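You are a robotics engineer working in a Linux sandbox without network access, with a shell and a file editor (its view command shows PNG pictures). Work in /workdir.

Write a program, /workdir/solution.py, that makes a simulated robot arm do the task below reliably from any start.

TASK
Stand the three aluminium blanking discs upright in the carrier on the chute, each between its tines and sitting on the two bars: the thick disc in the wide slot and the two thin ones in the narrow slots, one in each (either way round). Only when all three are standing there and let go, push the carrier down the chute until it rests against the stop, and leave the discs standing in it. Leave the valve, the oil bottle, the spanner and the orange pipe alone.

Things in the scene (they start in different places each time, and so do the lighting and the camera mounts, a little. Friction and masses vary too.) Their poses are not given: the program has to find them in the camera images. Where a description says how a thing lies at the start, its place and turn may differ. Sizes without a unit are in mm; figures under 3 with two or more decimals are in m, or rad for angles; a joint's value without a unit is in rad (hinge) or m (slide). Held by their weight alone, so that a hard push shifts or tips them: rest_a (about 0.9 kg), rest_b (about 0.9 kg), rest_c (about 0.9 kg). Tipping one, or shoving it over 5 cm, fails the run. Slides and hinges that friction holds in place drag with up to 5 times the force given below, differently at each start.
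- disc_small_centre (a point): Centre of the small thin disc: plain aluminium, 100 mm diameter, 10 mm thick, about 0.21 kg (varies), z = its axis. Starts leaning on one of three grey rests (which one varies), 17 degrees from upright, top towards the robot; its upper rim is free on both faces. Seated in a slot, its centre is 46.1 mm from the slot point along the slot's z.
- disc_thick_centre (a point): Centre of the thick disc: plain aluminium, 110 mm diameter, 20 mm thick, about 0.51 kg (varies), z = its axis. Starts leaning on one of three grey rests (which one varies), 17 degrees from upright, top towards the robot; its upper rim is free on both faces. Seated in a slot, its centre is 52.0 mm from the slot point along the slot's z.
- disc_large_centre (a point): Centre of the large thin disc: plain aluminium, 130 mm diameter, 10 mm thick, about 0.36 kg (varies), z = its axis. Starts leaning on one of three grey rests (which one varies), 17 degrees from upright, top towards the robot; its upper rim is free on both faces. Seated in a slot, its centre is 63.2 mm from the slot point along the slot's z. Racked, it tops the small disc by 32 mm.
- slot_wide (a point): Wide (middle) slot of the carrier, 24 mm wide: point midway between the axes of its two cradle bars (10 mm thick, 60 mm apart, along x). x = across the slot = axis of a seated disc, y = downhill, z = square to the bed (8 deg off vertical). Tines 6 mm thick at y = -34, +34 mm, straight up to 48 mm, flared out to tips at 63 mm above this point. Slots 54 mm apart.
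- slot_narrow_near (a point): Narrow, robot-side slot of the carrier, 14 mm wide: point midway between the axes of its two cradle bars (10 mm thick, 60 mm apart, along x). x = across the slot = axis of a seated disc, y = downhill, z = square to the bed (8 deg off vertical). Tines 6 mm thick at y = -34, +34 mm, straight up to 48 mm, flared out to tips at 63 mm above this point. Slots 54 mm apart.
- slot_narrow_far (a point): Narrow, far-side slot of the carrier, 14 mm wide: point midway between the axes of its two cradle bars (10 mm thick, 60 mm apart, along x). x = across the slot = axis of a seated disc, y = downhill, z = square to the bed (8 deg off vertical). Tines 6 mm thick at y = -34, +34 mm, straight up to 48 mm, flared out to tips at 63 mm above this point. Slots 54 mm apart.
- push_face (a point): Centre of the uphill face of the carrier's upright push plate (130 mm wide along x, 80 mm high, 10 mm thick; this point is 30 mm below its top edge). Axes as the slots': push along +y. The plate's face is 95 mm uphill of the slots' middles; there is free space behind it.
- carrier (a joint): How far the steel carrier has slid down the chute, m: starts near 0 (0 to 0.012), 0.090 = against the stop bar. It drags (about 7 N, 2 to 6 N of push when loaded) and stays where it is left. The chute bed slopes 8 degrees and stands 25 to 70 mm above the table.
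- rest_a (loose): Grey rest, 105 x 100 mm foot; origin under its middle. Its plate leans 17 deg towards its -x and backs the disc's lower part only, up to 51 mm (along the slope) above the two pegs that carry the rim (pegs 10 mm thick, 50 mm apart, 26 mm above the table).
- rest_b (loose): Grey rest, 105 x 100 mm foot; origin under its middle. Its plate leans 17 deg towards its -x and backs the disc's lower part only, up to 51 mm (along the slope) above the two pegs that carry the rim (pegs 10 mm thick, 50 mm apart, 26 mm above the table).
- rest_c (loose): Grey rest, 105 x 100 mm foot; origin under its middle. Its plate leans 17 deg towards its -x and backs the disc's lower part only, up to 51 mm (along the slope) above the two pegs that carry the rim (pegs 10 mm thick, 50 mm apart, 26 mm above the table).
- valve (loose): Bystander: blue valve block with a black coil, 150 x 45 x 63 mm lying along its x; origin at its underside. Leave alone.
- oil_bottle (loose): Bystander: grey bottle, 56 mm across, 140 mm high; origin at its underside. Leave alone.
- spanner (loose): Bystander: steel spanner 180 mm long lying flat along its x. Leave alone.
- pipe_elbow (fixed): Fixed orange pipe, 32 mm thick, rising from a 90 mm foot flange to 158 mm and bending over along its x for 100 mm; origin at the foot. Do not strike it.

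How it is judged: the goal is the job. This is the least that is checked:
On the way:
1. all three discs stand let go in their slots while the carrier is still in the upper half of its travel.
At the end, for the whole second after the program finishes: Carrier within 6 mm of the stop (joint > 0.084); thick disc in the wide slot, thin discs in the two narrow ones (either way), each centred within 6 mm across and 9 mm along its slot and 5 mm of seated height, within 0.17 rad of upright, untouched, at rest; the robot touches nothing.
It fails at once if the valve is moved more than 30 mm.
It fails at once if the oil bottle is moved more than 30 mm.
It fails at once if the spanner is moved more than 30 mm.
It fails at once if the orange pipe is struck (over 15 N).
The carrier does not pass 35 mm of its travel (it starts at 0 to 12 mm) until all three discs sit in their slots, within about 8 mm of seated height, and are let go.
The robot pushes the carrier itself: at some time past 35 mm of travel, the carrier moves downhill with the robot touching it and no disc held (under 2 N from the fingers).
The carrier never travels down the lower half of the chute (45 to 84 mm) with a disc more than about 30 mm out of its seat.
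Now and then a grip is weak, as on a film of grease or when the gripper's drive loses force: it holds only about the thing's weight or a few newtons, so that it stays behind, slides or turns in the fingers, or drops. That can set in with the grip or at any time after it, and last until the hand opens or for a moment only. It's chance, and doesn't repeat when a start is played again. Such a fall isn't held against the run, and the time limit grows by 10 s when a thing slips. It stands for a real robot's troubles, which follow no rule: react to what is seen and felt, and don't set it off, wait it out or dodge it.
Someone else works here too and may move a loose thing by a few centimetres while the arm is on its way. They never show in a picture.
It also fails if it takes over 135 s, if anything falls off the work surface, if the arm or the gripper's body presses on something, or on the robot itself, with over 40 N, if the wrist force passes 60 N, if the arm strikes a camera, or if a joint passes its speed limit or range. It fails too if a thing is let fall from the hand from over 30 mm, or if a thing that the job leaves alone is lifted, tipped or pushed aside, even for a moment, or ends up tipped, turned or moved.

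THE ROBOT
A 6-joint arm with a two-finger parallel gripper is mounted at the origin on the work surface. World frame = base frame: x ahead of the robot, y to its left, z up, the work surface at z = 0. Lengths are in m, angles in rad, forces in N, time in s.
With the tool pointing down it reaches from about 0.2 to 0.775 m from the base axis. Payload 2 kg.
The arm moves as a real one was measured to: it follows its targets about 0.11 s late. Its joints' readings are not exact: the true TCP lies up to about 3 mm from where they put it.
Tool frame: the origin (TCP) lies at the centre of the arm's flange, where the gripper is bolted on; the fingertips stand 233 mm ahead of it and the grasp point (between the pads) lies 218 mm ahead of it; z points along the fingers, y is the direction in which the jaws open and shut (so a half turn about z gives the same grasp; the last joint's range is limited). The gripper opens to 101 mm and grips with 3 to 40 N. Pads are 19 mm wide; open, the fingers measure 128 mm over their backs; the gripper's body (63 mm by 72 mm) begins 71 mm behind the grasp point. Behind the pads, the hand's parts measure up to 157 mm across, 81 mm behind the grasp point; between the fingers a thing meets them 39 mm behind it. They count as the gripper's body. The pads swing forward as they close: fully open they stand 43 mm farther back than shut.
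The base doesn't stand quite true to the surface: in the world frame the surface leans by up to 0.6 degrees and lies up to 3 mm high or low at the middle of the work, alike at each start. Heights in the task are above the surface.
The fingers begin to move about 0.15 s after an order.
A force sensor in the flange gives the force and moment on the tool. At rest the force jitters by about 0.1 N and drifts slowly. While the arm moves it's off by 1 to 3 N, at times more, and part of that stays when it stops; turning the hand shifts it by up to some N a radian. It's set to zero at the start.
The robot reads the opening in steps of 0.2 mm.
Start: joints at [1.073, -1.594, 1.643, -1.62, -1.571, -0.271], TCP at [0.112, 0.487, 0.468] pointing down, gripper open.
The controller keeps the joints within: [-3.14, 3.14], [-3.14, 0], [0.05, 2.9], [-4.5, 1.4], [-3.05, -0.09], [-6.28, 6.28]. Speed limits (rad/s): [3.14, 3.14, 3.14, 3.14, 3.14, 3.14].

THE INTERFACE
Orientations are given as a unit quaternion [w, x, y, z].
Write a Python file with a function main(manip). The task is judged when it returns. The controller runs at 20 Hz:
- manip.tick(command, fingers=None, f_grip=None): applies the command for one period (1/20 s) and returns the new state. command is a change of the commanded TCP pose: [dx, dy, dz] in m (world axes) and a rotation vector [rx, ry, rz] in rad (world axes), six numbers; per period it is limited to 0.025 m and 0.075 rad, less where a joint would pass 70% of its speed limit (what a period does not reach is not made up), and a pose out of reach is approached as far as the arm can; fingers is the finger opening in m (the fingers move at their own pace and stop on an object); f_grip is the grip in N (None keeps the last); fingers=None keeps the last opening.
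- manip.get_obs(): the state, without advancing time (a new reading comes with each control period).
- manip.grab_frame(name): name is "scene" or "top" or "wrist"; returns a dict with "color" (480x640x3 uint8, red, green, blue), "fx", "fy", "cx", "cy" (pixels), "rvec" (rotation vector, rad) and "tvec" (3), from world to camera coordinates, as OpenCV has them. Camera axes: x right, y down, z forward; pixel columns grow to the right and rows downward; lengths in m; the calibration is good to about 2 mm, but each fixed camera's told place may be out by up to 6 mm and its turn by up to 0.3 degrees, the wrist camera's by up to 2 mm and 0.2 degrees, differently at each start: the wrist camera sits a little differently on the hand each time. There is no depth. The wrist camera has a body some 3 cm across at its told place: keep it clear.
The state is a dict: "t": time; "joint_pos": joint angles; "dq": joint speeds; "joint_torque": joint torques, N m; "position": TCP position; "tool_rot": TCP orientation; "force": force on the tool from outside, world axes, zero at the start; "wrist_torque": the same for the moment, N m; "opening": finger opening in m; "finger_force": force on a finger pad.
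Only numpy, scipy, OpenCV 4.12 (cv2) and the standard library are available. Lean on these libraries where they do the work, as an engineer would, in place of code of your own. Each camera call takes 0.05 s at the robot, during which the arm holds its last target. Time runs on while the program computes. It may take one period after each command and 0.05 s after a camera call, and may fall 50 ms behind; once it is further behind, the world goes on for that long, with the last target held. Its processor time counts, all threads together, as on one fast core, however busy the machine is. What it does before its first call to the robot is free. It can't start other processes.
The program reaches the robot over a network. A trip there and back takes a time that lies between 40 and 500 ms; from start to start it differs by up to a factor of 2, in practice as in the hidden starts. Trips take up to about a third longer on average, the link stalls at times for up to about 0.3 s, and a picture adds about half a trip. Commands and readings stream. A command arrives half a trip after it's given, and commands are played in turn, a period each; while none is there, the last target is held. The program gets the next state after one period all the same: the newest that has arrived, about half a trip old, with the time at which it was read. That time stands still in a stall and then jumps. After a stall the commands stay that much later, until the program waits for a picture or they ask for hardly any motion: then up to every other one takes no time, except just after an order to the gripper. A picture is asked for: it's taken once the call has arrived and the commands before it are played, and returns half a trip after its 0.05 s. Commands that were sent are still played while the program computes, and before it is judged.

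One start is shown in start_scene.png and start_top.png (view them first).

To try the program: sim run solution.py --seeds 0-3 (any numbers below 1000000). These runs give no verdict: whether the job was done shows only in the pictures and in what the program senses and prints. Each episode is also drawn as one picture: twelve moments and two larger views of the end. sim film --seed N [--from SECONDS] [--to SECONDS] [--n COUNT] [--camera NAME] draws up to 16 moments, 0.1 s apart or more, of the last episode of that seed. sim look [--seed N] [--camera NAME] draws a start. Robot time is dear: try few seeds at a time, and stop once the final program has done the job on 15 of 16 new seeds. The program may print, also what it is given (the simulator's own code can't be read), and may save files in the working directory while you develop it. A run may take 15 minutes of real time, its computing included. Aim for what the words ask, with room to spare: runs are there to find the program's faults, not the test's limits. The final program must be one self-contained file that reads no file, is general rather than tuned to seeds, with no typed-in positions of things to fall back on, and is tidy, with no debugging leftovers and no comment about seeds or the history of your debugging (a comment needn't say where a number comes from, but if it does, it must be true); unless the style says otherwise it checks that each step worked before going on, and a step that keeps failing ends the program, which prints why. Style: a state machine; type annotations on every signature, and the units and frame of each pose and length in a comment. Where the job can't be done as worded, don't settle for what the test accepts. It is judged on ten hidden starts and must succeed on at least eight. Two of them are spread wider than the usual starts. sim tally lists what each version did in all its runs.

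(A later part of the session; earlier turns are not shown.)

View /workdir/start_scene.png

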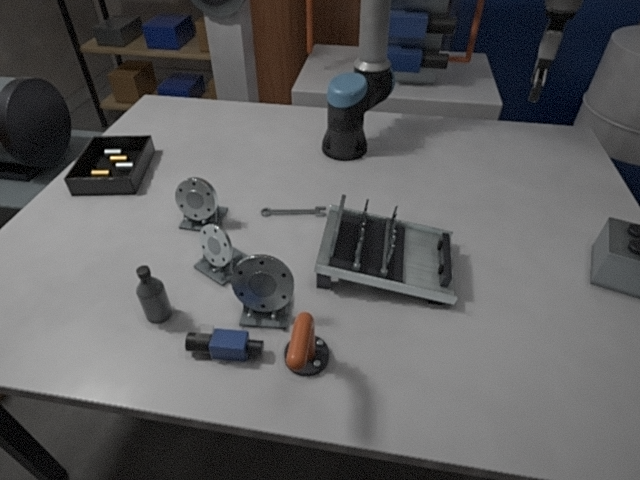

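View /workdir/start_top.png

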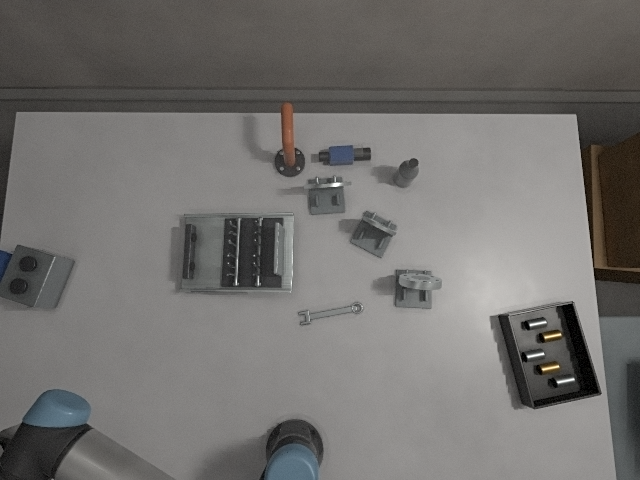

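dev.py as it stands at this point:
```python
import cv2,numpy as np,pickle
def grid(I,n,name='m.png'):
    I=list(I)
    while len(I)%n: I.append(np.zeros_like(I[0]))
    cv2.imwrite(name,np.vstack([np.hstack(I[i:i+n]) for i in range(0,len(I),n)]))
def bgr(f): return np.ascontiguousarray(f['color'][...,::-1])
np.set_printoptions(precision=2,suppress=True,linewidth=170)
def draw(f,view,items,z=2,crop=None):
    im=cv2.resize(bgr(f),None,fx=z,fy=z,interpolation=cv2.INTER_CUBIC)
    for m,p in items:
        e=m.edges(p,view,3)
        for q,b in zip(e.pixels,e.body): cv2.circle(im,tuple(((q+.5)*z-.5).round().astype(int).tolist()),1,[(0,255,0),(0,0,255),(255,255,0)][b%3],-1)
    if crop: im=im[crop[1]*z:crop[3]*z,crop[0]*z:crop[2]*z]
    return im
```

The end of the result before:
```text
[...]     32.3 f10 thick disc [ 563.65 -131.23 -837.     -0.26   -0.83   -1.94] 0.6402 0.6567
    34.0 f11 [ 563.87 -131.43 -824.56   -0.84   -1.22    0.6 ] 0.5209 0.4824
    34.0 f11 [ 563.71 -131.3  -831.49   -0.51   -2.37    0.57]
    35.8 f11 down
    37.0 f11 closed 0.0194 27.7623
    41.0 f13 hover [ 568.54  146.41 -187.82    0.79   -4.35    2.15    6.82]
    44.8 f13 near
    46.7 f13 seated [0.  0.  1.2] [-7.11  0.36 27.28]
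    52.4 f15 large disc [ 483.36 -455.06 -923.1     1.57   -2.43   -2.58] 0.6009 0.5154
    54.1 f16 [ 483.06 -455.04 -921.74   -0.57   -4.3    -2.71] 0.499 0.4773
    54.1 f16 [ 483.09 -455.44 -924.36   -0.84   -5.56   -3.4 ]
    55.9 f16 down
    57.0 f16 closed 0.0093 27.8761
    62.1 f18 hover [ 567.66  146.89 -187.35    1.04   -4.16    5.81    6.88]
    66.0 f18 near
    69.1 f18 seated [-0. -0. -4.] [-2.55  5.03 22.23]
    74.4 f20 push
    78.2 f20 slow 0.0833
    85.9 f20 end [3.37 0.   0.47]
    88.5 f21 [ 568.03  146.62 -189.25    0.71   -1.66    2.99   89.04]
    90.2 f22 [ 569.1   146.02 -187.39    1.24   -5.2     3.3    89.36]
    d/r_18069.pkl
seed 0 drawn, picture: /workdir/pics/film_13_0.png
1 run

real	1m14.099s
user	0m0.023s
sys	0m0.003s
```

```bash
cd /workdir; cat >> dev.py <<'E'
def trace(L,a,b,k=1):
    for p,f,s in L['ticks'][::k]:
        if a<=s['t']<=b: print('%.2f'%s['t'],(p*1000).round(1),(s['position']*1000).round(1),s['force'].round(1),s['wrist_torque'].round(2),round(s['opening']*1000,1),round(s['finger_force'],1))
E
python3 -c "
from dev import *
L=pickle.load(open('d/r_18069.pkl','rb'))
grid([bgr(L['frames'][i][1]) for i in (3,4,5,6,7,8,9,11,12,13,14,16,17,18,19,20,21,22)],3)
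trace(L,15,28,4);print();trace(L,35.8,47.5,4);print();trace(L,62,70,4);print();trace(L,74,87,5)"
```

View /workdir/m.png

```text
15.15 [ 389.9 -210.7  305.8] [ 389.9 -210.7  305.9] [ 0.8 -0.4 -0.1] [0.23 0.42 0.  ] 37.9 0.0
15.35 [ 389.9 -210.7  305.8] [ 389.9 -210.7  305.8] [ 1.2 -0.9  0.4] [0.23 0.41 0.  ] 37.9 0.0
15.55 [ 389.9 -210.7  305.8] [ 389.9 -210.7  305.8] [ 1.2 -0.9 -0.1] [ 0.23  0.41 -0.  ] 37.9 0.0
15.74 [ 389.9 -210.7  305.8] [ 389.9 -210.7  305.8] [ 1.4 -0.8 -0.1] [ 0.22  0.4  -0.01] 33.9 0.0
15.91 [ 389.9 -210.7  305.8] [ 389.9 -210.7  305.8] [ 1.1 -0.4 -0. ] [ 0.23  0.41 -0.01] 12.8 0.0
16.13 [ 389.9 -210.7  305.8] [ 390.  -210.8  306.2] [ 2.4 -0.8  2.8] [ 0.04 -0.19  0.01] 9.3 26.2
16.31 [ 389.9 -210.7  305.8] [ 390.  -210.8  306.2] [ 2.5 -1.   2.8] [ 0.04 -0.19  0.  ] 9.3 26.2
16.55 [ 389.4 -210.5  309.4] [ 390.  -210.8  306.2] [ 2.4 -0.4  2.9] [ 0.04 -0.19  0.  ] 9.3 26.2
16.70 [ 387.7 -209.6  322.1] [ 390.  -210.8  306.2] [ 2.6 -0.7  2.7] [ 0.05 -0.2   0.  ] 9.3 26.2
16.95 [ 387.2 -209.3  325.8] [ 389.9 -210.8  306.3] [ 3.7 -1.9 -1.8] [-0.07 -0.16 -0.01] 9.3 25.7
17.14 [ 386.5 -209.   328.7] [ 389.  -210.3  312.2] [ 2.   0.3 -2.1] [ 0.33  0.57 -0.  ] 9.3 25.9
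17.35 [ 383.9 -207.6  356.8] [ 387.6 -209.5  323.2] [ 1.7 -0.8 -2.7] [ 0.31  0.55 -0.  ] 9.3 25.9
17.56 [ 398.2 -214.9  406.1] [ 387.2 -209.3  325.6] [ 1.3 -1.4 -3.1] [ 0.29  0.57 -0.01] 9.3 25.9
17.75 [ 428.5 -229.5  454. ] [ 386.  -208.7  330.9] [ 1.3 -0.4 -3.6] [ 0.35  0.6  -0.01] 9.3 25.9
17.94 [ 457.5 -222.4  486.5] [ 385.1 -208.3  360.1] [ 1.1  0.9 -1.9] [ 0.35  0.61 -0.01] 9.3 25.9
18.12 [ 482.  -176.7  492.8] [ 397.7 -214.9  402.4] [ 1.3  0.3 -3. ] [ 0.28  0.46 -0.  ] 9.3 25.8
18.36 [ 505.5 -121.5  492.7] [ 432.9 -230.1  459.3] [ 1.5 -1.4  0.3] [-0.05  0.14 -0.01] 9.3 25.8
18.53 [528.9 -66.3 492.6] [ 457.8 -220.3  485.2] [ 0.5 -1.8 -0. ] [-0.21 -0.   -0.01] 9.3 25.8
18.74 [552.4 -11.1 492.5] [ 483.6 -173.4  492.4] [ 1.  -1.2 -0.2] [-0.03 -0.05 -0.01] 9.3 25.8
18.95 [575.8  44.1 492.4] [ 508.1 -116.3  492.6] [ 1.1  0.7 -3.1] [-0.01 -0.05 -0.01] 9.3 25.8
19.15 [599.3  99.4 492.3] [531.6 -61.1 492.5] [-0.3 -1.8 -1.6] [ 0.   -0.05 -0.  ] 9.3 25.8
19.36 [619.9 147.3 485.5] [556.   -3.6 492.4] [-0.5 -1.5 -4.9] [-0.01 -0.01  0.01] 9.3 25.8
19.53 [627.3 162.8 457.7] [576.5  44.7 492.3] [-0.6 -0.5 -2.1] [ 0.04 -0.03 -0.01] 9.3 25.8
19.70 [627.2 161.7 443.1] [596.   90.7 492.2] [ 0.  -0.7 -3.3] [ 0.02 -0.01  0.01] 9.3 25.8
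19.95 [627.2 161.6 442.7] [620.7 148.7 482.2] [-0.5 -0.3 -0.9] [ 0.22 -0.07  0.01] 9.3 25.8
21.53 [627.2 161.6 442.7] [627.2 161.6 442.4] [-0.2  0.1 -1.9] [ 0.01 -0.01  0.  ] 9.3 25.8
21.74 [627.2 161.6 442.4] [627.2 161.6 442.4] [-0.3 -0.4 -2. ] [ 0.03 -0.02  0.  ] 9.3 25.8
21.91 [627.1 161.  438.5] [627.2 161.6 442.4] [-0.1 -0.1 -2. ] [ 0.02 -0.01  0.01] 9.3 25.8
22.11 [626.9 159.9 430.8] [627.2 161.6 442.4] [-0.  -0.1 -2.2] [ 0.02 -0.01 -0.  ] 9.3 25.8
22.15 [626.6 158.8 422.9] [627.2 161.6 442.4] [-0.5  0.  -2.2] [ 0.02 -0.01  0.  ] 9.3 25.8
22.54 [626.4 157.7 414.9] [627.1 160.8 437. ] [-0.2  0.  -2.5] [ 0.02  0.   -0.  ] 9.3 25.8
22.75 [626.2 156.5 407. ] [626.9 160.2 432.9] [-0.3  0.5 -1.9] [ 0.02 -0.02  0.  ] 9.3 25.8
22.93 [625.9 155.4 399.1] [626.7 159.2 425.8] [-1.   1.3 -1.8] [0.02 0.   0.  ] 9.3 25.8
23.14 [625.7 154.3 391.2] [626.5 158.1 417.6] [-0.5  0.5 -2. ] [ 0.02 -0.02  0.  ] 9.3 25.8
23.34 [625.5 153.2 383.3] [626.3 156.9 409.6] [-0.   0.5 -2. ] [ 0.03  0.   -0.01] 9.3 25.8
23.54 [625.2 152.1 375.5] [626.  155.8 401.7] [-0.   0.7 -1.8] [ 0.03 -0.   -0.  ] 9.3 25.8
23.75 [625.1 151.4 370.9] [625.8 154.6 393.5] [-1.1  0.5 -2. ] [ 0.03 -0.    0.01] 9.3 25.8
23.94 [625.1 151.4 370.5] [625.5 153.6 385.9] [ 0.6  0.5 -1.9] [ 0.05  0.01 -0.  ] 9.3 25.8
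24.06 [625.1 151.4 370.5] [625.4 152.9 381.3] [-0.5  0.3 -3.1] [ 0.02 -0.01 -0.01] 9.3 25.8
24.32 [625.1 151.4 370.5] [625.1 151.6 372.2] [-0.3 -0.3 -1.2] [0.01 0.01 0.  ] 9.3 25.8
24.52 [625.1 151.4 370.5] [625.1 151.4 370.4] [-0.8 -0.1 -1.5] [0.02 0.   0.  ] 9.3 25.8
24.72 [625.1 151.3 370.3] [625.1 151.3 370.3] [-0.7  0.  -1.9] [0.02 0.   0.  ] 9.3 25.8
24.91 [625.  151.2 369.5] [625.1 151.3 370.3] [-0.9  0.1 -1.6] [0.03 0.01 0.  ] 9.3 25.8
25.15 [625.  151.1 368.7] [625.1 151.3 370.3] [-0.6  0.  -1.9] [ 0.03  0.01 -0.  ] 9.3 25.8
25.33 [625.  151.  367.9] [625.1 151.3 369.8] [-0.8  0.2 -1.9] [0.03 0.01 0.  ] 9.3 25.8
25.48 [625.  150.9 367.1] [625.  151.2 369.3] [-0.5  0.3 -1.5] [0.03 0.   0.  ] 9.3 25.8
25.74 [624.9 150.8 366.4] [625.  151.1 368.4] [-0.3  0.3 -1.2] [ 0.03  0.01 -0.  ] 9.3 25.8
25.94 [624.9 150.6 365.6] [625.  151.  367.6] [-0.4 -0.  -1.6] [ 0.02  0.   -0.01] 9.3 25.8
26.14 [624.9 150.5 364.8] [625.  150.9 366.8] [-0.2 -0.  -1.6] [0.03 0.   0.01] 9.3 25.8
26.34 [624.9 150.4 364. ] [624.9 150.7 366. ] [-0.5 -0.3 -1.9] [0.02 0.   0.01] 9.3 25.8
26.52 [624.9 150.3 363.2] [624.9 150.6 365.3] [-0.8  0.2 -1.7] [ 0.01  0.01 -0.  ] 9.3 25.8
26.73 [624.8 150.2 362.4] [624.9 150.6 364.8] [-1.6  0.5  3.7] [0.23 0.38 0.01] 9.3 26.7
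26.92 [624.8 150.2 362.4] [624.8 150.5 364.7] [-3.1  0.6  9.7] [0.28 0.91 0.01] 9.3 27.7
27.14 [624.8 150.2 362.4] [624.7 150.4 364.5] [-5.1  0.6 17.2] [ 0.34  1.68 -0.  ] 9.3 28.9
27.34 [624.8 150.2 362.4] [624.6 150.4 364.4] [-6.   1.1 21.7] [ 0.38  2.11 -0.01] 9.3 29.3
27.51 [624.8 150.2 362.4] [624.6 150.4 364.4] [-5.8  1.5 21.7] [ 0.38  2.13 -0.01] 9.3 29.3
27.71 [624.8 150.2 362.4] [624.6 150.4 364.4] [-6.4  1.2 21.8] [ 0.38  2.12 -0.  ] 9.3 29.3
27.95 [624.8 150.2 362.4] [624.6 150.4 364.4] [-6.   0.9 21.8] [ 0.38  2.13 -0.01] 9.3 29.3

35.99 [525.2 -88.1 317.7] [525.2 -88.1 317.7] [ 3.1 -2.1  0.3] [ 0.32  0.23 -0.01] 48.0 0.0
36.17 [525.2 -88.1 317.7] [525.2 -88.1 317.7] [ 3.5 -2.2  0.5] [ 0.32  0.21 -0.01] 48.0 0.0
36.39 [525.2 -88.1 317.7] [525.2 -88.1 317.7] [ 3.6 -2.2  0.3] [ 0.33  0.23 -0.  ] 48.0 0.0
36.54 [525.2 -88.1 317.7] [525.2 -88.1 317.7] [ 3.  -1.9 -0.2] [ 0.31  0.21 -0.  ] 33.4 0.0
36.77 [525.2 -88.1 317.7] [525.3 -88.3 318.1] [ 4.8 -3.8  2.9] [-0.47 -0.46 -0.06] 19.4 27.8
36.98 [525.2 -88.1 317.7] [525.3 -88.3 318.1] [ 4.7 -3.7  3.2] [-0.47 -0.46 -0.06] 19.4 27.8
37.19 [525.1 -88.  319.3] [525.3 -88.3 318.1] [ 5.  -3.9  3. ] [-0.47 -0.46 -0.05] 19.4 27.8
37.38 [523.9 -86.6 331. ] [525.3 -88.3 318.1] [ 5.1 -3.9  3.1] [-0.46 -0.47 -0.06] 19.4 27.8
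37.58 [523.2 -85.9 337.5] [525.3 -88.3 318.2] [ 5.6 -4.4  1.6] [-0.53 -0.63 -0.03] 19.4 27.5
37.79 [523.1 -85.7 338.6] [524.7 -87.7 321.4] [ 3.3 -2.3 -6.1] [0.77 0.61 0.  ] 19.4 26.9
37.99 [520.8 -83.2 358.5] [523.6 -86.3 333. ] [ 4.2 -1.6 -6. ] [ 0.75  0.56 -0.  ] 19.4 26.9
38.12 [527.2 -90.4 405.2] [523.2 -85.9 336.4] [ 3.4 -2.3 -6. ] [ 0.74  0.57 -0.  ] 19.4 26.9
38.38 [ 548.9 -114.3  453.6] [522.5 -85.2 340.6] [ 4.2 -3.  -6.4] [0.77 0.58 0.01] 19.4 26.9
38.56 [ 568.3 -123.5  491.6] [521.2 -83.6 362.7] [ 2.9 -1.8 -6.6] [ 0.82  0.63 -0.  ] 19.4 26.9
38.77 [574.2 -83.7 502.7] [531.7 -94.8 413.5] [ 4.7 -1.  -5.7] [ 0.61  0.48 -0.02] 19.4 26.9
38.99 [574.6 -24.1 502.7] [ 555.3 -119.5  464.6] [ 3.7 -2.  -4.9] [-0.01  0.08 -0.02] 19.4 26.8
39.17 [575.   35.9 502.6] [ 569.5 -118.6  492.8] [ 2.3 -2.5 -5.5] [-0.36 -0.12 -0.04] 19.4 26.8
39.38 [575.3  95.9 502.4] [574.6 -70.2 501.8] [ 2.8 -1.7 -4.9] [-0.09 -0.14 -0.02] 19.4 26.8
39.58 [575.5 150.6 497.7] [575.1 -13.2 502.1] [ 1.6 -0.4 -6.4] [-0.   -0.09 -0.01] 19.4 26.8
39.77 [574.9 173.  471.5] [575.4  46.8 502. ] [ 0.1 -1.7 -5.9] [ 0.   -0.05  0.01] 19.4 26.8
39.94 [574.4 172.6 453.6] [575.7  96.7 501.9] [ 0.4 -0.5 -6.7] [-0.01  0.27 -0.01] 19.2 34.6
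40.19 [574.3 172.5 452.7] [575.5 158.7 491. ] [ 0.6  1.4 -4.3] [ 0.43 -0.02  0.01] 19.2 34.3
41.83 [574.3 172.5 452.7] [574.4 172.5 452.1] [-0.4  0.9 -5.3] [ 0.05 -0.02 -0.01] 19.2 34.3
42.02 [574.3 172.4 452.5] [574.4 172.5 452.1] [-0.3  0.7 -5.3] [ 0.06 -0.01  0.  ] 19.2 34.3
42.23 [574.2 171.9 448.6] [574.4 172.5 452.1] [-0.2  0.9 -5.6] [ 0.05 -0.01 -0.01] 19.2 34.3
42.42 [574.  170.8 440.9] [574.4 172.5 452.1] [-0.6  0.8 -5.2] [ 0.06 -0.02 -0.01] 19.2 34.3
42.62 [573.8 169.7 432.9] [574.4 172.3 451. ] [-0.3  0.3 -5.1] [ 0.05 -0.02 -0.  ] 19.2 34.3
42.81 [573.5 168.5 425. ] [574.2 171.6 445.9] [ 0.5  1.1 -5.4] [ 0.07 -0.01 -0.01] 19.2 34.3
43.02 [573.3 167.4 417.1] [574.  170.4 437.8] [-0.6  0.4 -5.6] [ 0.04 -0.01  0.01] 19.2 34.3
43.22 [573.  166.3 409.2] [573.7 169.3 429.9] [-0.3  0.3 -5.1] [ 0.04 -0.01 -0.01] 19.2 34.3
43.39 [572.8 165.2 401.3] [573.5 168.3 423. ] [-0.3  0.6 -6.4] [ 0.05 -0.01 -0.  ] 19.2 34.3
43.59 [572.6 164.  393.4] [573.3 167.2 415.1] [-0.4  0.4 -6.3] [ 0.03 -0.01  0.01] 19.2 34.3
43.80 [572.3 162.9 385.7] [573.  166.  406.8] [-0.3  0.2 -5. ] [ 0.04 -0.02 -0.  ] 19.2 34.3
44.02 [572.2 162.4 381.7] [572.7 164.8 398.3] [-0.6 -0.4 -5.3] [ 0.02 -0.01  0.01] 19.2 34.3
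44.21 [572.2 162.3 381.5] [572.5 163.8 391.1] [ 0.   0.2 -6.1] [ 0.04 -0.04  0.  ] 19.2 34.3
44.42 [572.2 162.3 381.5] [572.3 162.9 384.6] [-1.   1.  -5.8] [ 0.03 -0.01  0.01] 19.2 34.3
44.60 [572.2 162.3 381.5] [572.2 162.4 381.3] [-0.4  0.1 -5.8] [ 0.03 -0.01 -0.  ] 19.2 34.3
44.80 [572.2 162.3 381.3] [572.2 162.3 380.9] [-0.8  0.2 -5.5] [ 0.03  0.   -0.01] 19.2 34.3
45.02 [572.2 162.2 380.5] [572.2 162.3 380.9] [-0.5  0.2 -5.6] [ 0.04 -0.    0.  ] 19.2 34.3
45.16 [572.2 162.1 379.7] [572.2 162.3 380.9] [-0.6  0.3 -5.5] [ 0.04 -0.01 -0.  ] 19.2 34.3
45.40 [572.1 162.  378.9] [572.2 162.3 380.6] [-0.7  0.2 -5.4] [ 0.03 -0.01  0.  ] 19.2 34.3
45.56 [572.1 161.9 378.1] [572.2 162.2 380. ] [-0.8 -0.2 -5.6] [ 0.04 -0.   -0.01] 19.2 34.3
45.75 [572.1 161.8 377.3] [572.2 162.1 379.2] [-0.7  0.4 -5.7] [ 0.03  0.01 -0.  ] 19.2 34.3
46.02 [572.1 161.7 376.7] [572.1 162.  378.8] [-2.6  0.3  1.5] [ 0.04  0.65 -0.01] 19.2 35.3
46.18 [572.1 161.7 376.7] [572.  161.9 378.7] [-3.9  0.4  7.6] [0.06 1.24 0.01] 19.2 36.1
46.42 [572.1 161.7 376.7] [571.9 161.9 378.5] [-6.3  0.8 16.8] [0.09 2.19 0.  ] 19.2 37.4
46.62 [572.1 161.7 376.7] [571.8 161.8 378.4] [-7.5  0.1 21.2] [ 0.1   2.66 -0.02] 19.2 37.9
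46.79 [572.1 161.7 376.7] [571.8 161.8 378.4] [-7.5  0.9 21.6] [ 0.1   2.68 -0.01] 19.2 37.9
47.02 [572.1 161.7 376.7] [571.8 161.8 378.4] [-7.7  0.6 21.4] [ 0.11  2.67 -0.01] 19.2 37.9
47.22 [572.1 161.7 376.7] [571.8 161.8 378.4] [-7.5  0.7 21.5] [ 0.11  2.69 -0.  ] 19.2 37.9
47.38 [572.1 161.7 376.7] [572.  161.7 377. ] [-0.7  0.3  0.2] [0.02 0.03 0.  ] 30.6 0.0

62.93 [521.6 184.1 472.8] [521.7 184.1 472.5] [-0.5  0.6 -3.1] [ 0.05 -0.    0.  ] 9.3 27.5
63.11 [521.6 184.  472.6] [521.7 184.1 472.5] [-0.3  0.3 -3.5] [ 0.04 -0.01 -0.01] 9.3 27.5
63.30 [521.5 183.5 468.6] [521.7 184.1 472.5] [-0.2  0.5 -3.4] [0.04 0.   0.  ] 9.3 27.5
63.48 [521.3 182.4 460.9] [521.7 184.1 472.5] [-0.2  0.7 -3.1] [ 0.05 -0.01 -0.01] 9.3 27.5
63.71 [521.  181.2 453. ] [521.6 184.  471.9] [-0.1  0.5 -3.2] [ 0.04 -0.    0.  ] 9.3 27.5
63.90 [520.8 180.1 445.1] [521.5 183.3 467.4] [-0.1  0.8 -3.6] [ 0.04 -0.02  0.01] 9.3 27.5
64.12 [520.6 179.  437.1] [521.3 182.2 459.2] [-0.5  0.6 -2.5] [0.04 0.   0.  ] 9.3 27.5
64.31 [520.3 177.9 429.2] [521.  181.1 451.6] [-1.  -0.4 -2.4] [0.03 0.02 0.01] 9.3 27.5
64.53 [520.1 176.8 421.3] [520.8 179.8 442.7] [-0.9  0.4 -2.2] [0.04 0.01 0.01] 9.3 27.5
64.74 [519.9 175.6 413.4] [520.5 178.7 434.4] [ 0.1  0.9 -3. ] [ 0.04 -0.01 -0.01] 9.3 27.5
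64.89 [519.6 174.6 406. ] [520.3 177.8 428.5] [-0.7  0.6 -3. ] [0.03 0.01 0.01] 9.3 27.5
65.13 [519.6 174.1 402.8] [520.1 176.5 419.1] [-0.8  0.  -2.8] [ 0.03 -0.01 -0.  ] 9.3 27.5
65.33 [519.6 174.1 402.7] [519.8 175.4 411.3] [-0.4 -0.1 -2.2] [ 0.04 -0.02 -0.  ] 9.3 27.5
65.49 [519.6 174.1 402.7] [519.7 174.6 405.9] [-0.1  0.3 -3. ] [ 0.03  0.   -0.01] 9.3 27.5
65.57 [519.6 174.1 402.7] [519.6 174.4 404.3] [-0.5  0.3 -2.5] [ 0.03 -0.01 -0.01] 9.3 27.5
65.92 [519.6 174.1 402.7] [519.5 174.1 402.4] [-0.6  0.2 -2.6] [0.03 0.01 0.  ] 9.3 27.5
66.12 [519.5 174.  402.1] [519.5 174.1 402.4] [-0.4  0.  -2.9] [ 0.02  0.   -0.  ] 9.3 27.5
66.31 [519.5 173.9 401.3] [519.5 174.1 402.4] [-0.6 -0.2 -3. ] [ 0.01 -0.    0.01] 9.3 27.5
66.51 [519.5 173.8 400.5] [519.5 174.1 402.4] [-0.4 -0.4 -2.8] [0.03 0.   0.01] 9.3 27.5
66.74 [519.5 173.7 399.7] [519.5 174.  401.6] [-0.5 -0.1 -2.7] [ 0.02 -0.   -0.  ] 9.3 27.5
66.90 [519.4 173.6 398.9] [519.5 173.9 400.9] [-0.2 -0.1 -3.1] [ 0.03 -0.01 -0.  ] 9.3 27.5
67.12 [519.4 173.5 398.2] [519.5 173.8 400. ] [ 0.3  0.1 -3.1] [ 0.03 -0.01  0.  ] 9.3 27.5
67.33 [519.4 173.4 397.4] [519.4 173.7 399.2] [-0.5  0.4 -2.7] [ 0.03  0.   -0.01] 9.3 27.5
67.53 [519.4 173.2 396.6] [519.4 173.5 398.5] [-0.2  0.2 -2.8] [ 0.03 -0.01 -0.  ] 9.3 27.5
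67.71 [519.3 173.1 395.8] [519.4 173.4 397.7] [-0.4  0.2 -2.9] [ 0.04 -0.02 -0.01] 9.3 27.5
67.93 [519.3 173.  395. ] [519.4 173.3 396.9] [-0.  -0.2 -2.6] [ 0.03 -0.01  0.  ] 9.3 27.5
68.12 [519.3 172.9 394.2] [519.3 173.2 396.1] [-0.5  0.1 -2.7] [ 0.04  0.   -0.  ] 9.3 27.5
68.33 [519.3 172.8 393.4] [519.3 173.1 395.4] [-0.4  0.4 -0.6] [ 0.3   0.02 -0.  ] 9.3 27.9
68.53 [519.3 172.7 392.8] [519.3 173.2 395. ] [-0.2  2.6  4. ] [ 0.9   0.03 -0.01] 9.3 28.7
68.72 [519.3 172.7 392.8] [519.3 173.2 394.7] [-0.6  4.1  8.7] [ 1.34  0.12 -0.02] 9.3 29.4
68.92 [519.3 172.7 392.8] [519.2 173.1 394.5] [-2.1  4.6 17.1] [ 1.44  0.7  -0.03] 9.3 30.7
69.06 [519.3 172.7 392.8] [519.2 173.1 394.5] [-2.9  5.1 19.4] [ 1.48  0.96 -0.03] 9.3 31.1
69.31 [519.3 172.7 392.8] [519.1 173.1 394.5] [-3.1  5.  19.7] [ 1.47  0.98 -0.02] 9.3 31.1
69.49 [519.3 172.7 392.8] [519.1 173.1 394.5] [-3.1  4.4 19.4] [ 1.48  0.99 -0.03] 9.3 31.1
69.73 [519.3 172.7 392.8] [519.1 173.1 394.5] [-3.   4.6 19.6] [ 1.48  0.97 -0.02] 9.3 31.1
69.93 [519.3 172.7 393. ] [519.2 172.7 392.8] [-0.1  0.8  0.2] [ 0.03 -0.01 -0.01] 24.0 0.0

74.32 [550.1  46.7 366. ] [550.   46.7 366. ] [-0.4  0.4 -0.2] [0.04 0.02 0.01] -0.0 0.0
74.53 [550.1  46.8 366. ] [550.   46.7 366. ] [-0.8  0.3  0.1] [ 0.03  0.02 -0.  ] -0.0 0.0
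74.79 [550.8  50.4 365.5] [550.   46.7 366. ] [-1.   0.6  0.2] [ 0.04  0.03 -0.01] -0.0 0.0
75.08 [551.9  56.4 364.6] [550.1  46.9 366. ] [-0.8  0.5  0.1] [0.03 0.03 0.  ] -0.0 0.0
75.31 [553.1  62.5 363.7] [550.5  49.3 365.7] [-1.  -0.2 -0.3] [0.02 0.02 0.  ] -0.0 0.0
75.58 [554.2  68.6 362.8] [551.8  55.7 364.7] [-0.3  0.1  0.1] [0.03 0.01 0.01] -0.0 0.0
75.78 [555.4  74.6 361.9] [552.6  60.2 364.1] [-4.6 -9.3  5. ] [-3.    1.39 -0.  ] 0.0 5.1
76.08 [556.5  80.7 361. ] [554.   67.  363.1] [-4.4 -8.4  3.8] [-2.64  1.2   0.01] 0.0 4.6
76.32 [557.7  86.8 360.1] [555.   72.4 362.4] [-4.3 -7.6  3.8] [-2.68  1.16  0.01] 0.0 4.6
76.56 [558.9  92.9 359.2] [556.1  78.2 361.5] [-4.1 -8.   3.5] [-2.64  1.09 -0.  ] 0.0 4.6
76.80 [560.   99.  358.3] [557.3  84.  360.7] [-3.9 -7.9  3.9] [-2.64  1.04  0.  ] 0.0 4.5
77.05 [561.2 105.  357.4] [558.4  90.1 359.8] [-3.7 -8.3  3.9] [-2.65  0.99 -0.01] 0.0 4.5
77.33 [562.4 111.1 356.5] [559.6  96.4 358.9] [-3.8 -8.3  4.8] [-2.65  0.92 -0.  ] 0.0 4.6
77.53 [563.5 117.2 355.6] [560.6 101.2 358.2] [-3.5 -8.   4.6] [-2.65  0.87 -0.  ] 0.0 4.6
77.75 [564.7 123.2 354.7] [561.6 106.7 357.4] [-2.3 -8.5  4.4] [-2.66  0.8  -0.01] 0.0 4.6
78.05 [565.5 127.4 354.1] [563.  114.  356.4] [-3.6 -8.8  5.1] [-2.67  0.75 -0.01] 0.0 4.6
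78.33 [565.6 127.9 354.1] [564.3 120.7 355.4] [-2.  -8.4  4.3] [-2.66  0.64 -0.02] 0.0 4.5
78.58 [565.7 128.4 354. ] [565.3 125.8 354.6] [-2.1 -8.1  5.2] [-2.58  0.55 -0.02] 0.0 4.4
78.76 [565.7 128.9 353.9] [565.6 127.  354.5] [-2.6 -7.7  4.8] [-2.63  0.58 -0.02] 0.0 4.4
78.88 [565.8 129.4 353.8] [565.6 127.3 354.4] [-2.5 -8.   4.9] [-2.63  0.58 -0.01] 0.0 4.5
79.33 [565.9 129.9 353.8] [565.8 128.  354.3] [-2.7 -7.6  4.6] [-2.63  0.56 -0.02] 0.0 4.4
79.46 [566.  130.3 353.7] [565.8 128.2 354.3] [-2.5 -8.   5. ] [-2.66  0.58 -0.01] 0.0 4.5
79.83 [566.1 130.8 353.6] [566.  129.1 354.2] [-2.1 -8.2  5.2] [-2.64  0.52 -0.01] 0.0 4.4
80.04 [566.2 131.3 353.6] [566.1 129.6 354.1] [-2.  -8.3  4.9] [-2.64  0.54 -0.02] 0.0 4.5
80.33 [566.3 131.8 353.5] [566.2 130.1 354. ] [-2.4 -8.1  4.8] [-2.65  0.53 -0.02] 0.0 4.5
80.58 [566.4 132.3 353.4] [566.3 130.6 354. ] [-1.7 -8.2  4.8] [-2.64  0.5  -0.01] 0.0 4.5
80.80 [566.5 132.8 353.3] [566.3 131.  353.9] [-1.7 -8.   5. ] [-2.65  0.5  -0.03] 0.0 4.5
81.08 [566.6 133.3 353.3] [566.4 131.6 353.8] [-2.4 -8.2  4.8] [-2.65  0.5  -0.02] 0.0 4.5
81.33 [566.7 133.7 353.2] [566.5 132.  353.7] [-2.  -7.7  4.8] [-2.62  0.48 -0.02] 0.0 4.4
81.58 [566.8 134.2 353.1] [566.6 132.5 353.7] [-2.  -8.2  5. ] [-2.65  0.48 -0.02] 0.0 4.5
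81.78 [566.9 134.7 353.1] [566.7 132.9 353.6] [-2.3 -7.7  5.2] [-2.64  0.49 -0.01] 0.0 4.5
82.06 [567.  135.2 353. ] [566.8 133.4 353.5] [-2.2 -8.4  5.2] [-2.65  0.47 -0.01] 0.0 4.5
82.31 [567.  135.7 352.9] [566.9 133.9 353.5] [-2.2 -7.8  5.3] [-2.64  0.47 -0.02] 0.0 4.5
82.53 [567.1 136.2 352.8] [567.  134.3 353.4] [-2.  -8.2  5.4] [-2.66  0.46 -0.01] 0.0 4.5
82.81 [567.2 136.7 352.8] [567.1 135.  353.3] [-2.1 -8.4  5.2] [-2.65  0.45 -0.01] 0.0 4.5
83.04 [567.3 137.1 352.7] [567.2 135.4 353.3] [-1.8 -8.4  5.4] [-2.65  0.45 -0.02] 0.0 4.5
83.31 [567.4 137.6 352.6] [567.3 135.9 353.2] [-1.3 -8.1  5.1] [-2.66  0.44 -0.02] 0.0 4.5
83.55 [567.5 138.1 352.6] [567.4 136.4 353.1] [-1.5 -7.9  5.5] [-2.65  0.43 -0.01] 0.0 4.5
83.82 [567.6 138.6 352.5] [567.5 136.9 353. ] [-1.7 -8.2  5. ] [-2.64  0.43 -0.02] 0.0 4.5
84.08 [567.7 139.1 352.4] [567.6 137.4 353. ] [-2.1 -7.8  5.4] [-2.65  0.43 -0.03] 0.0 4.5
84.31 [567.8 139.6 352.3] [567.7 137.8 352.9] [-1.8 -7.7  4.9] [-2.65  0.41 -0.02] 0.0 4.5
84.57 [567.9 140.1 352.3] [567.8 138.4 352.8] [-1.8 -7.8  5.1] [-2.64  0.42 -0.02] 0.0 4.5
84.83 [568.  140.5 352.2] [567.9 138.9 352.8] [-1.9 -8.1  5.2] [-2.66  0.42 -0.02] 0.0 4.5
85.05 [568.1 141.  352.1] [567.9 139.3 352.7] [-1.7 -8.4  4.9] [-2.67  0.41 -0.01] 0.0 4.5
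85.32 [568.2 141.5 352.1] [568.  139.7 352.7] [ -3.1 -10.3   6.5] [-3.37  0.75 -0.03] 0.0 5.7
85.56 [568.3 142.  352. ] [568.1 140.  352.6] [ -4.2 -13.3   7.6] [-4.26  1.23 -0.02] 0.0 7.3
85.83 [568.3 142.5 351.9] [568.2 140.2 352.6] [ -5.6 -16.    9.2] [-5.13  1.71 -0.01] 0.0 8.8
86.08 [568.1 141.1 352.1] [568.3 140.5 352.6] [ -7.7 -18.9  11.3] [-6.18  2.29 -0.01] 0.0 10.7
86.32 [566.  130.4 360.2] [568.3 140.8 352.6] [ -8.5 -22.   12.7] [-7.08  2.78 -0.  ] 0.0 12.3
86.56 [566.4 131.9 383.4] [568.2 140.3 352.7] [ -4.9 -14.5   7.8] [-4.84  1.55 -0.03] 0.0 8.3
86.80 [567.1 135.4 408.1] [566.5 133.  356.4] [-1.8  0.2 -0.8] [-0.    0.04  0.01] -0.0 0.0
87.00 [567.9 138.9 432.9] [566.1 130.5 371.5] [-0.7 -0.8  0.2] [-0.    0.02  0.01] -0.0 0.0
```

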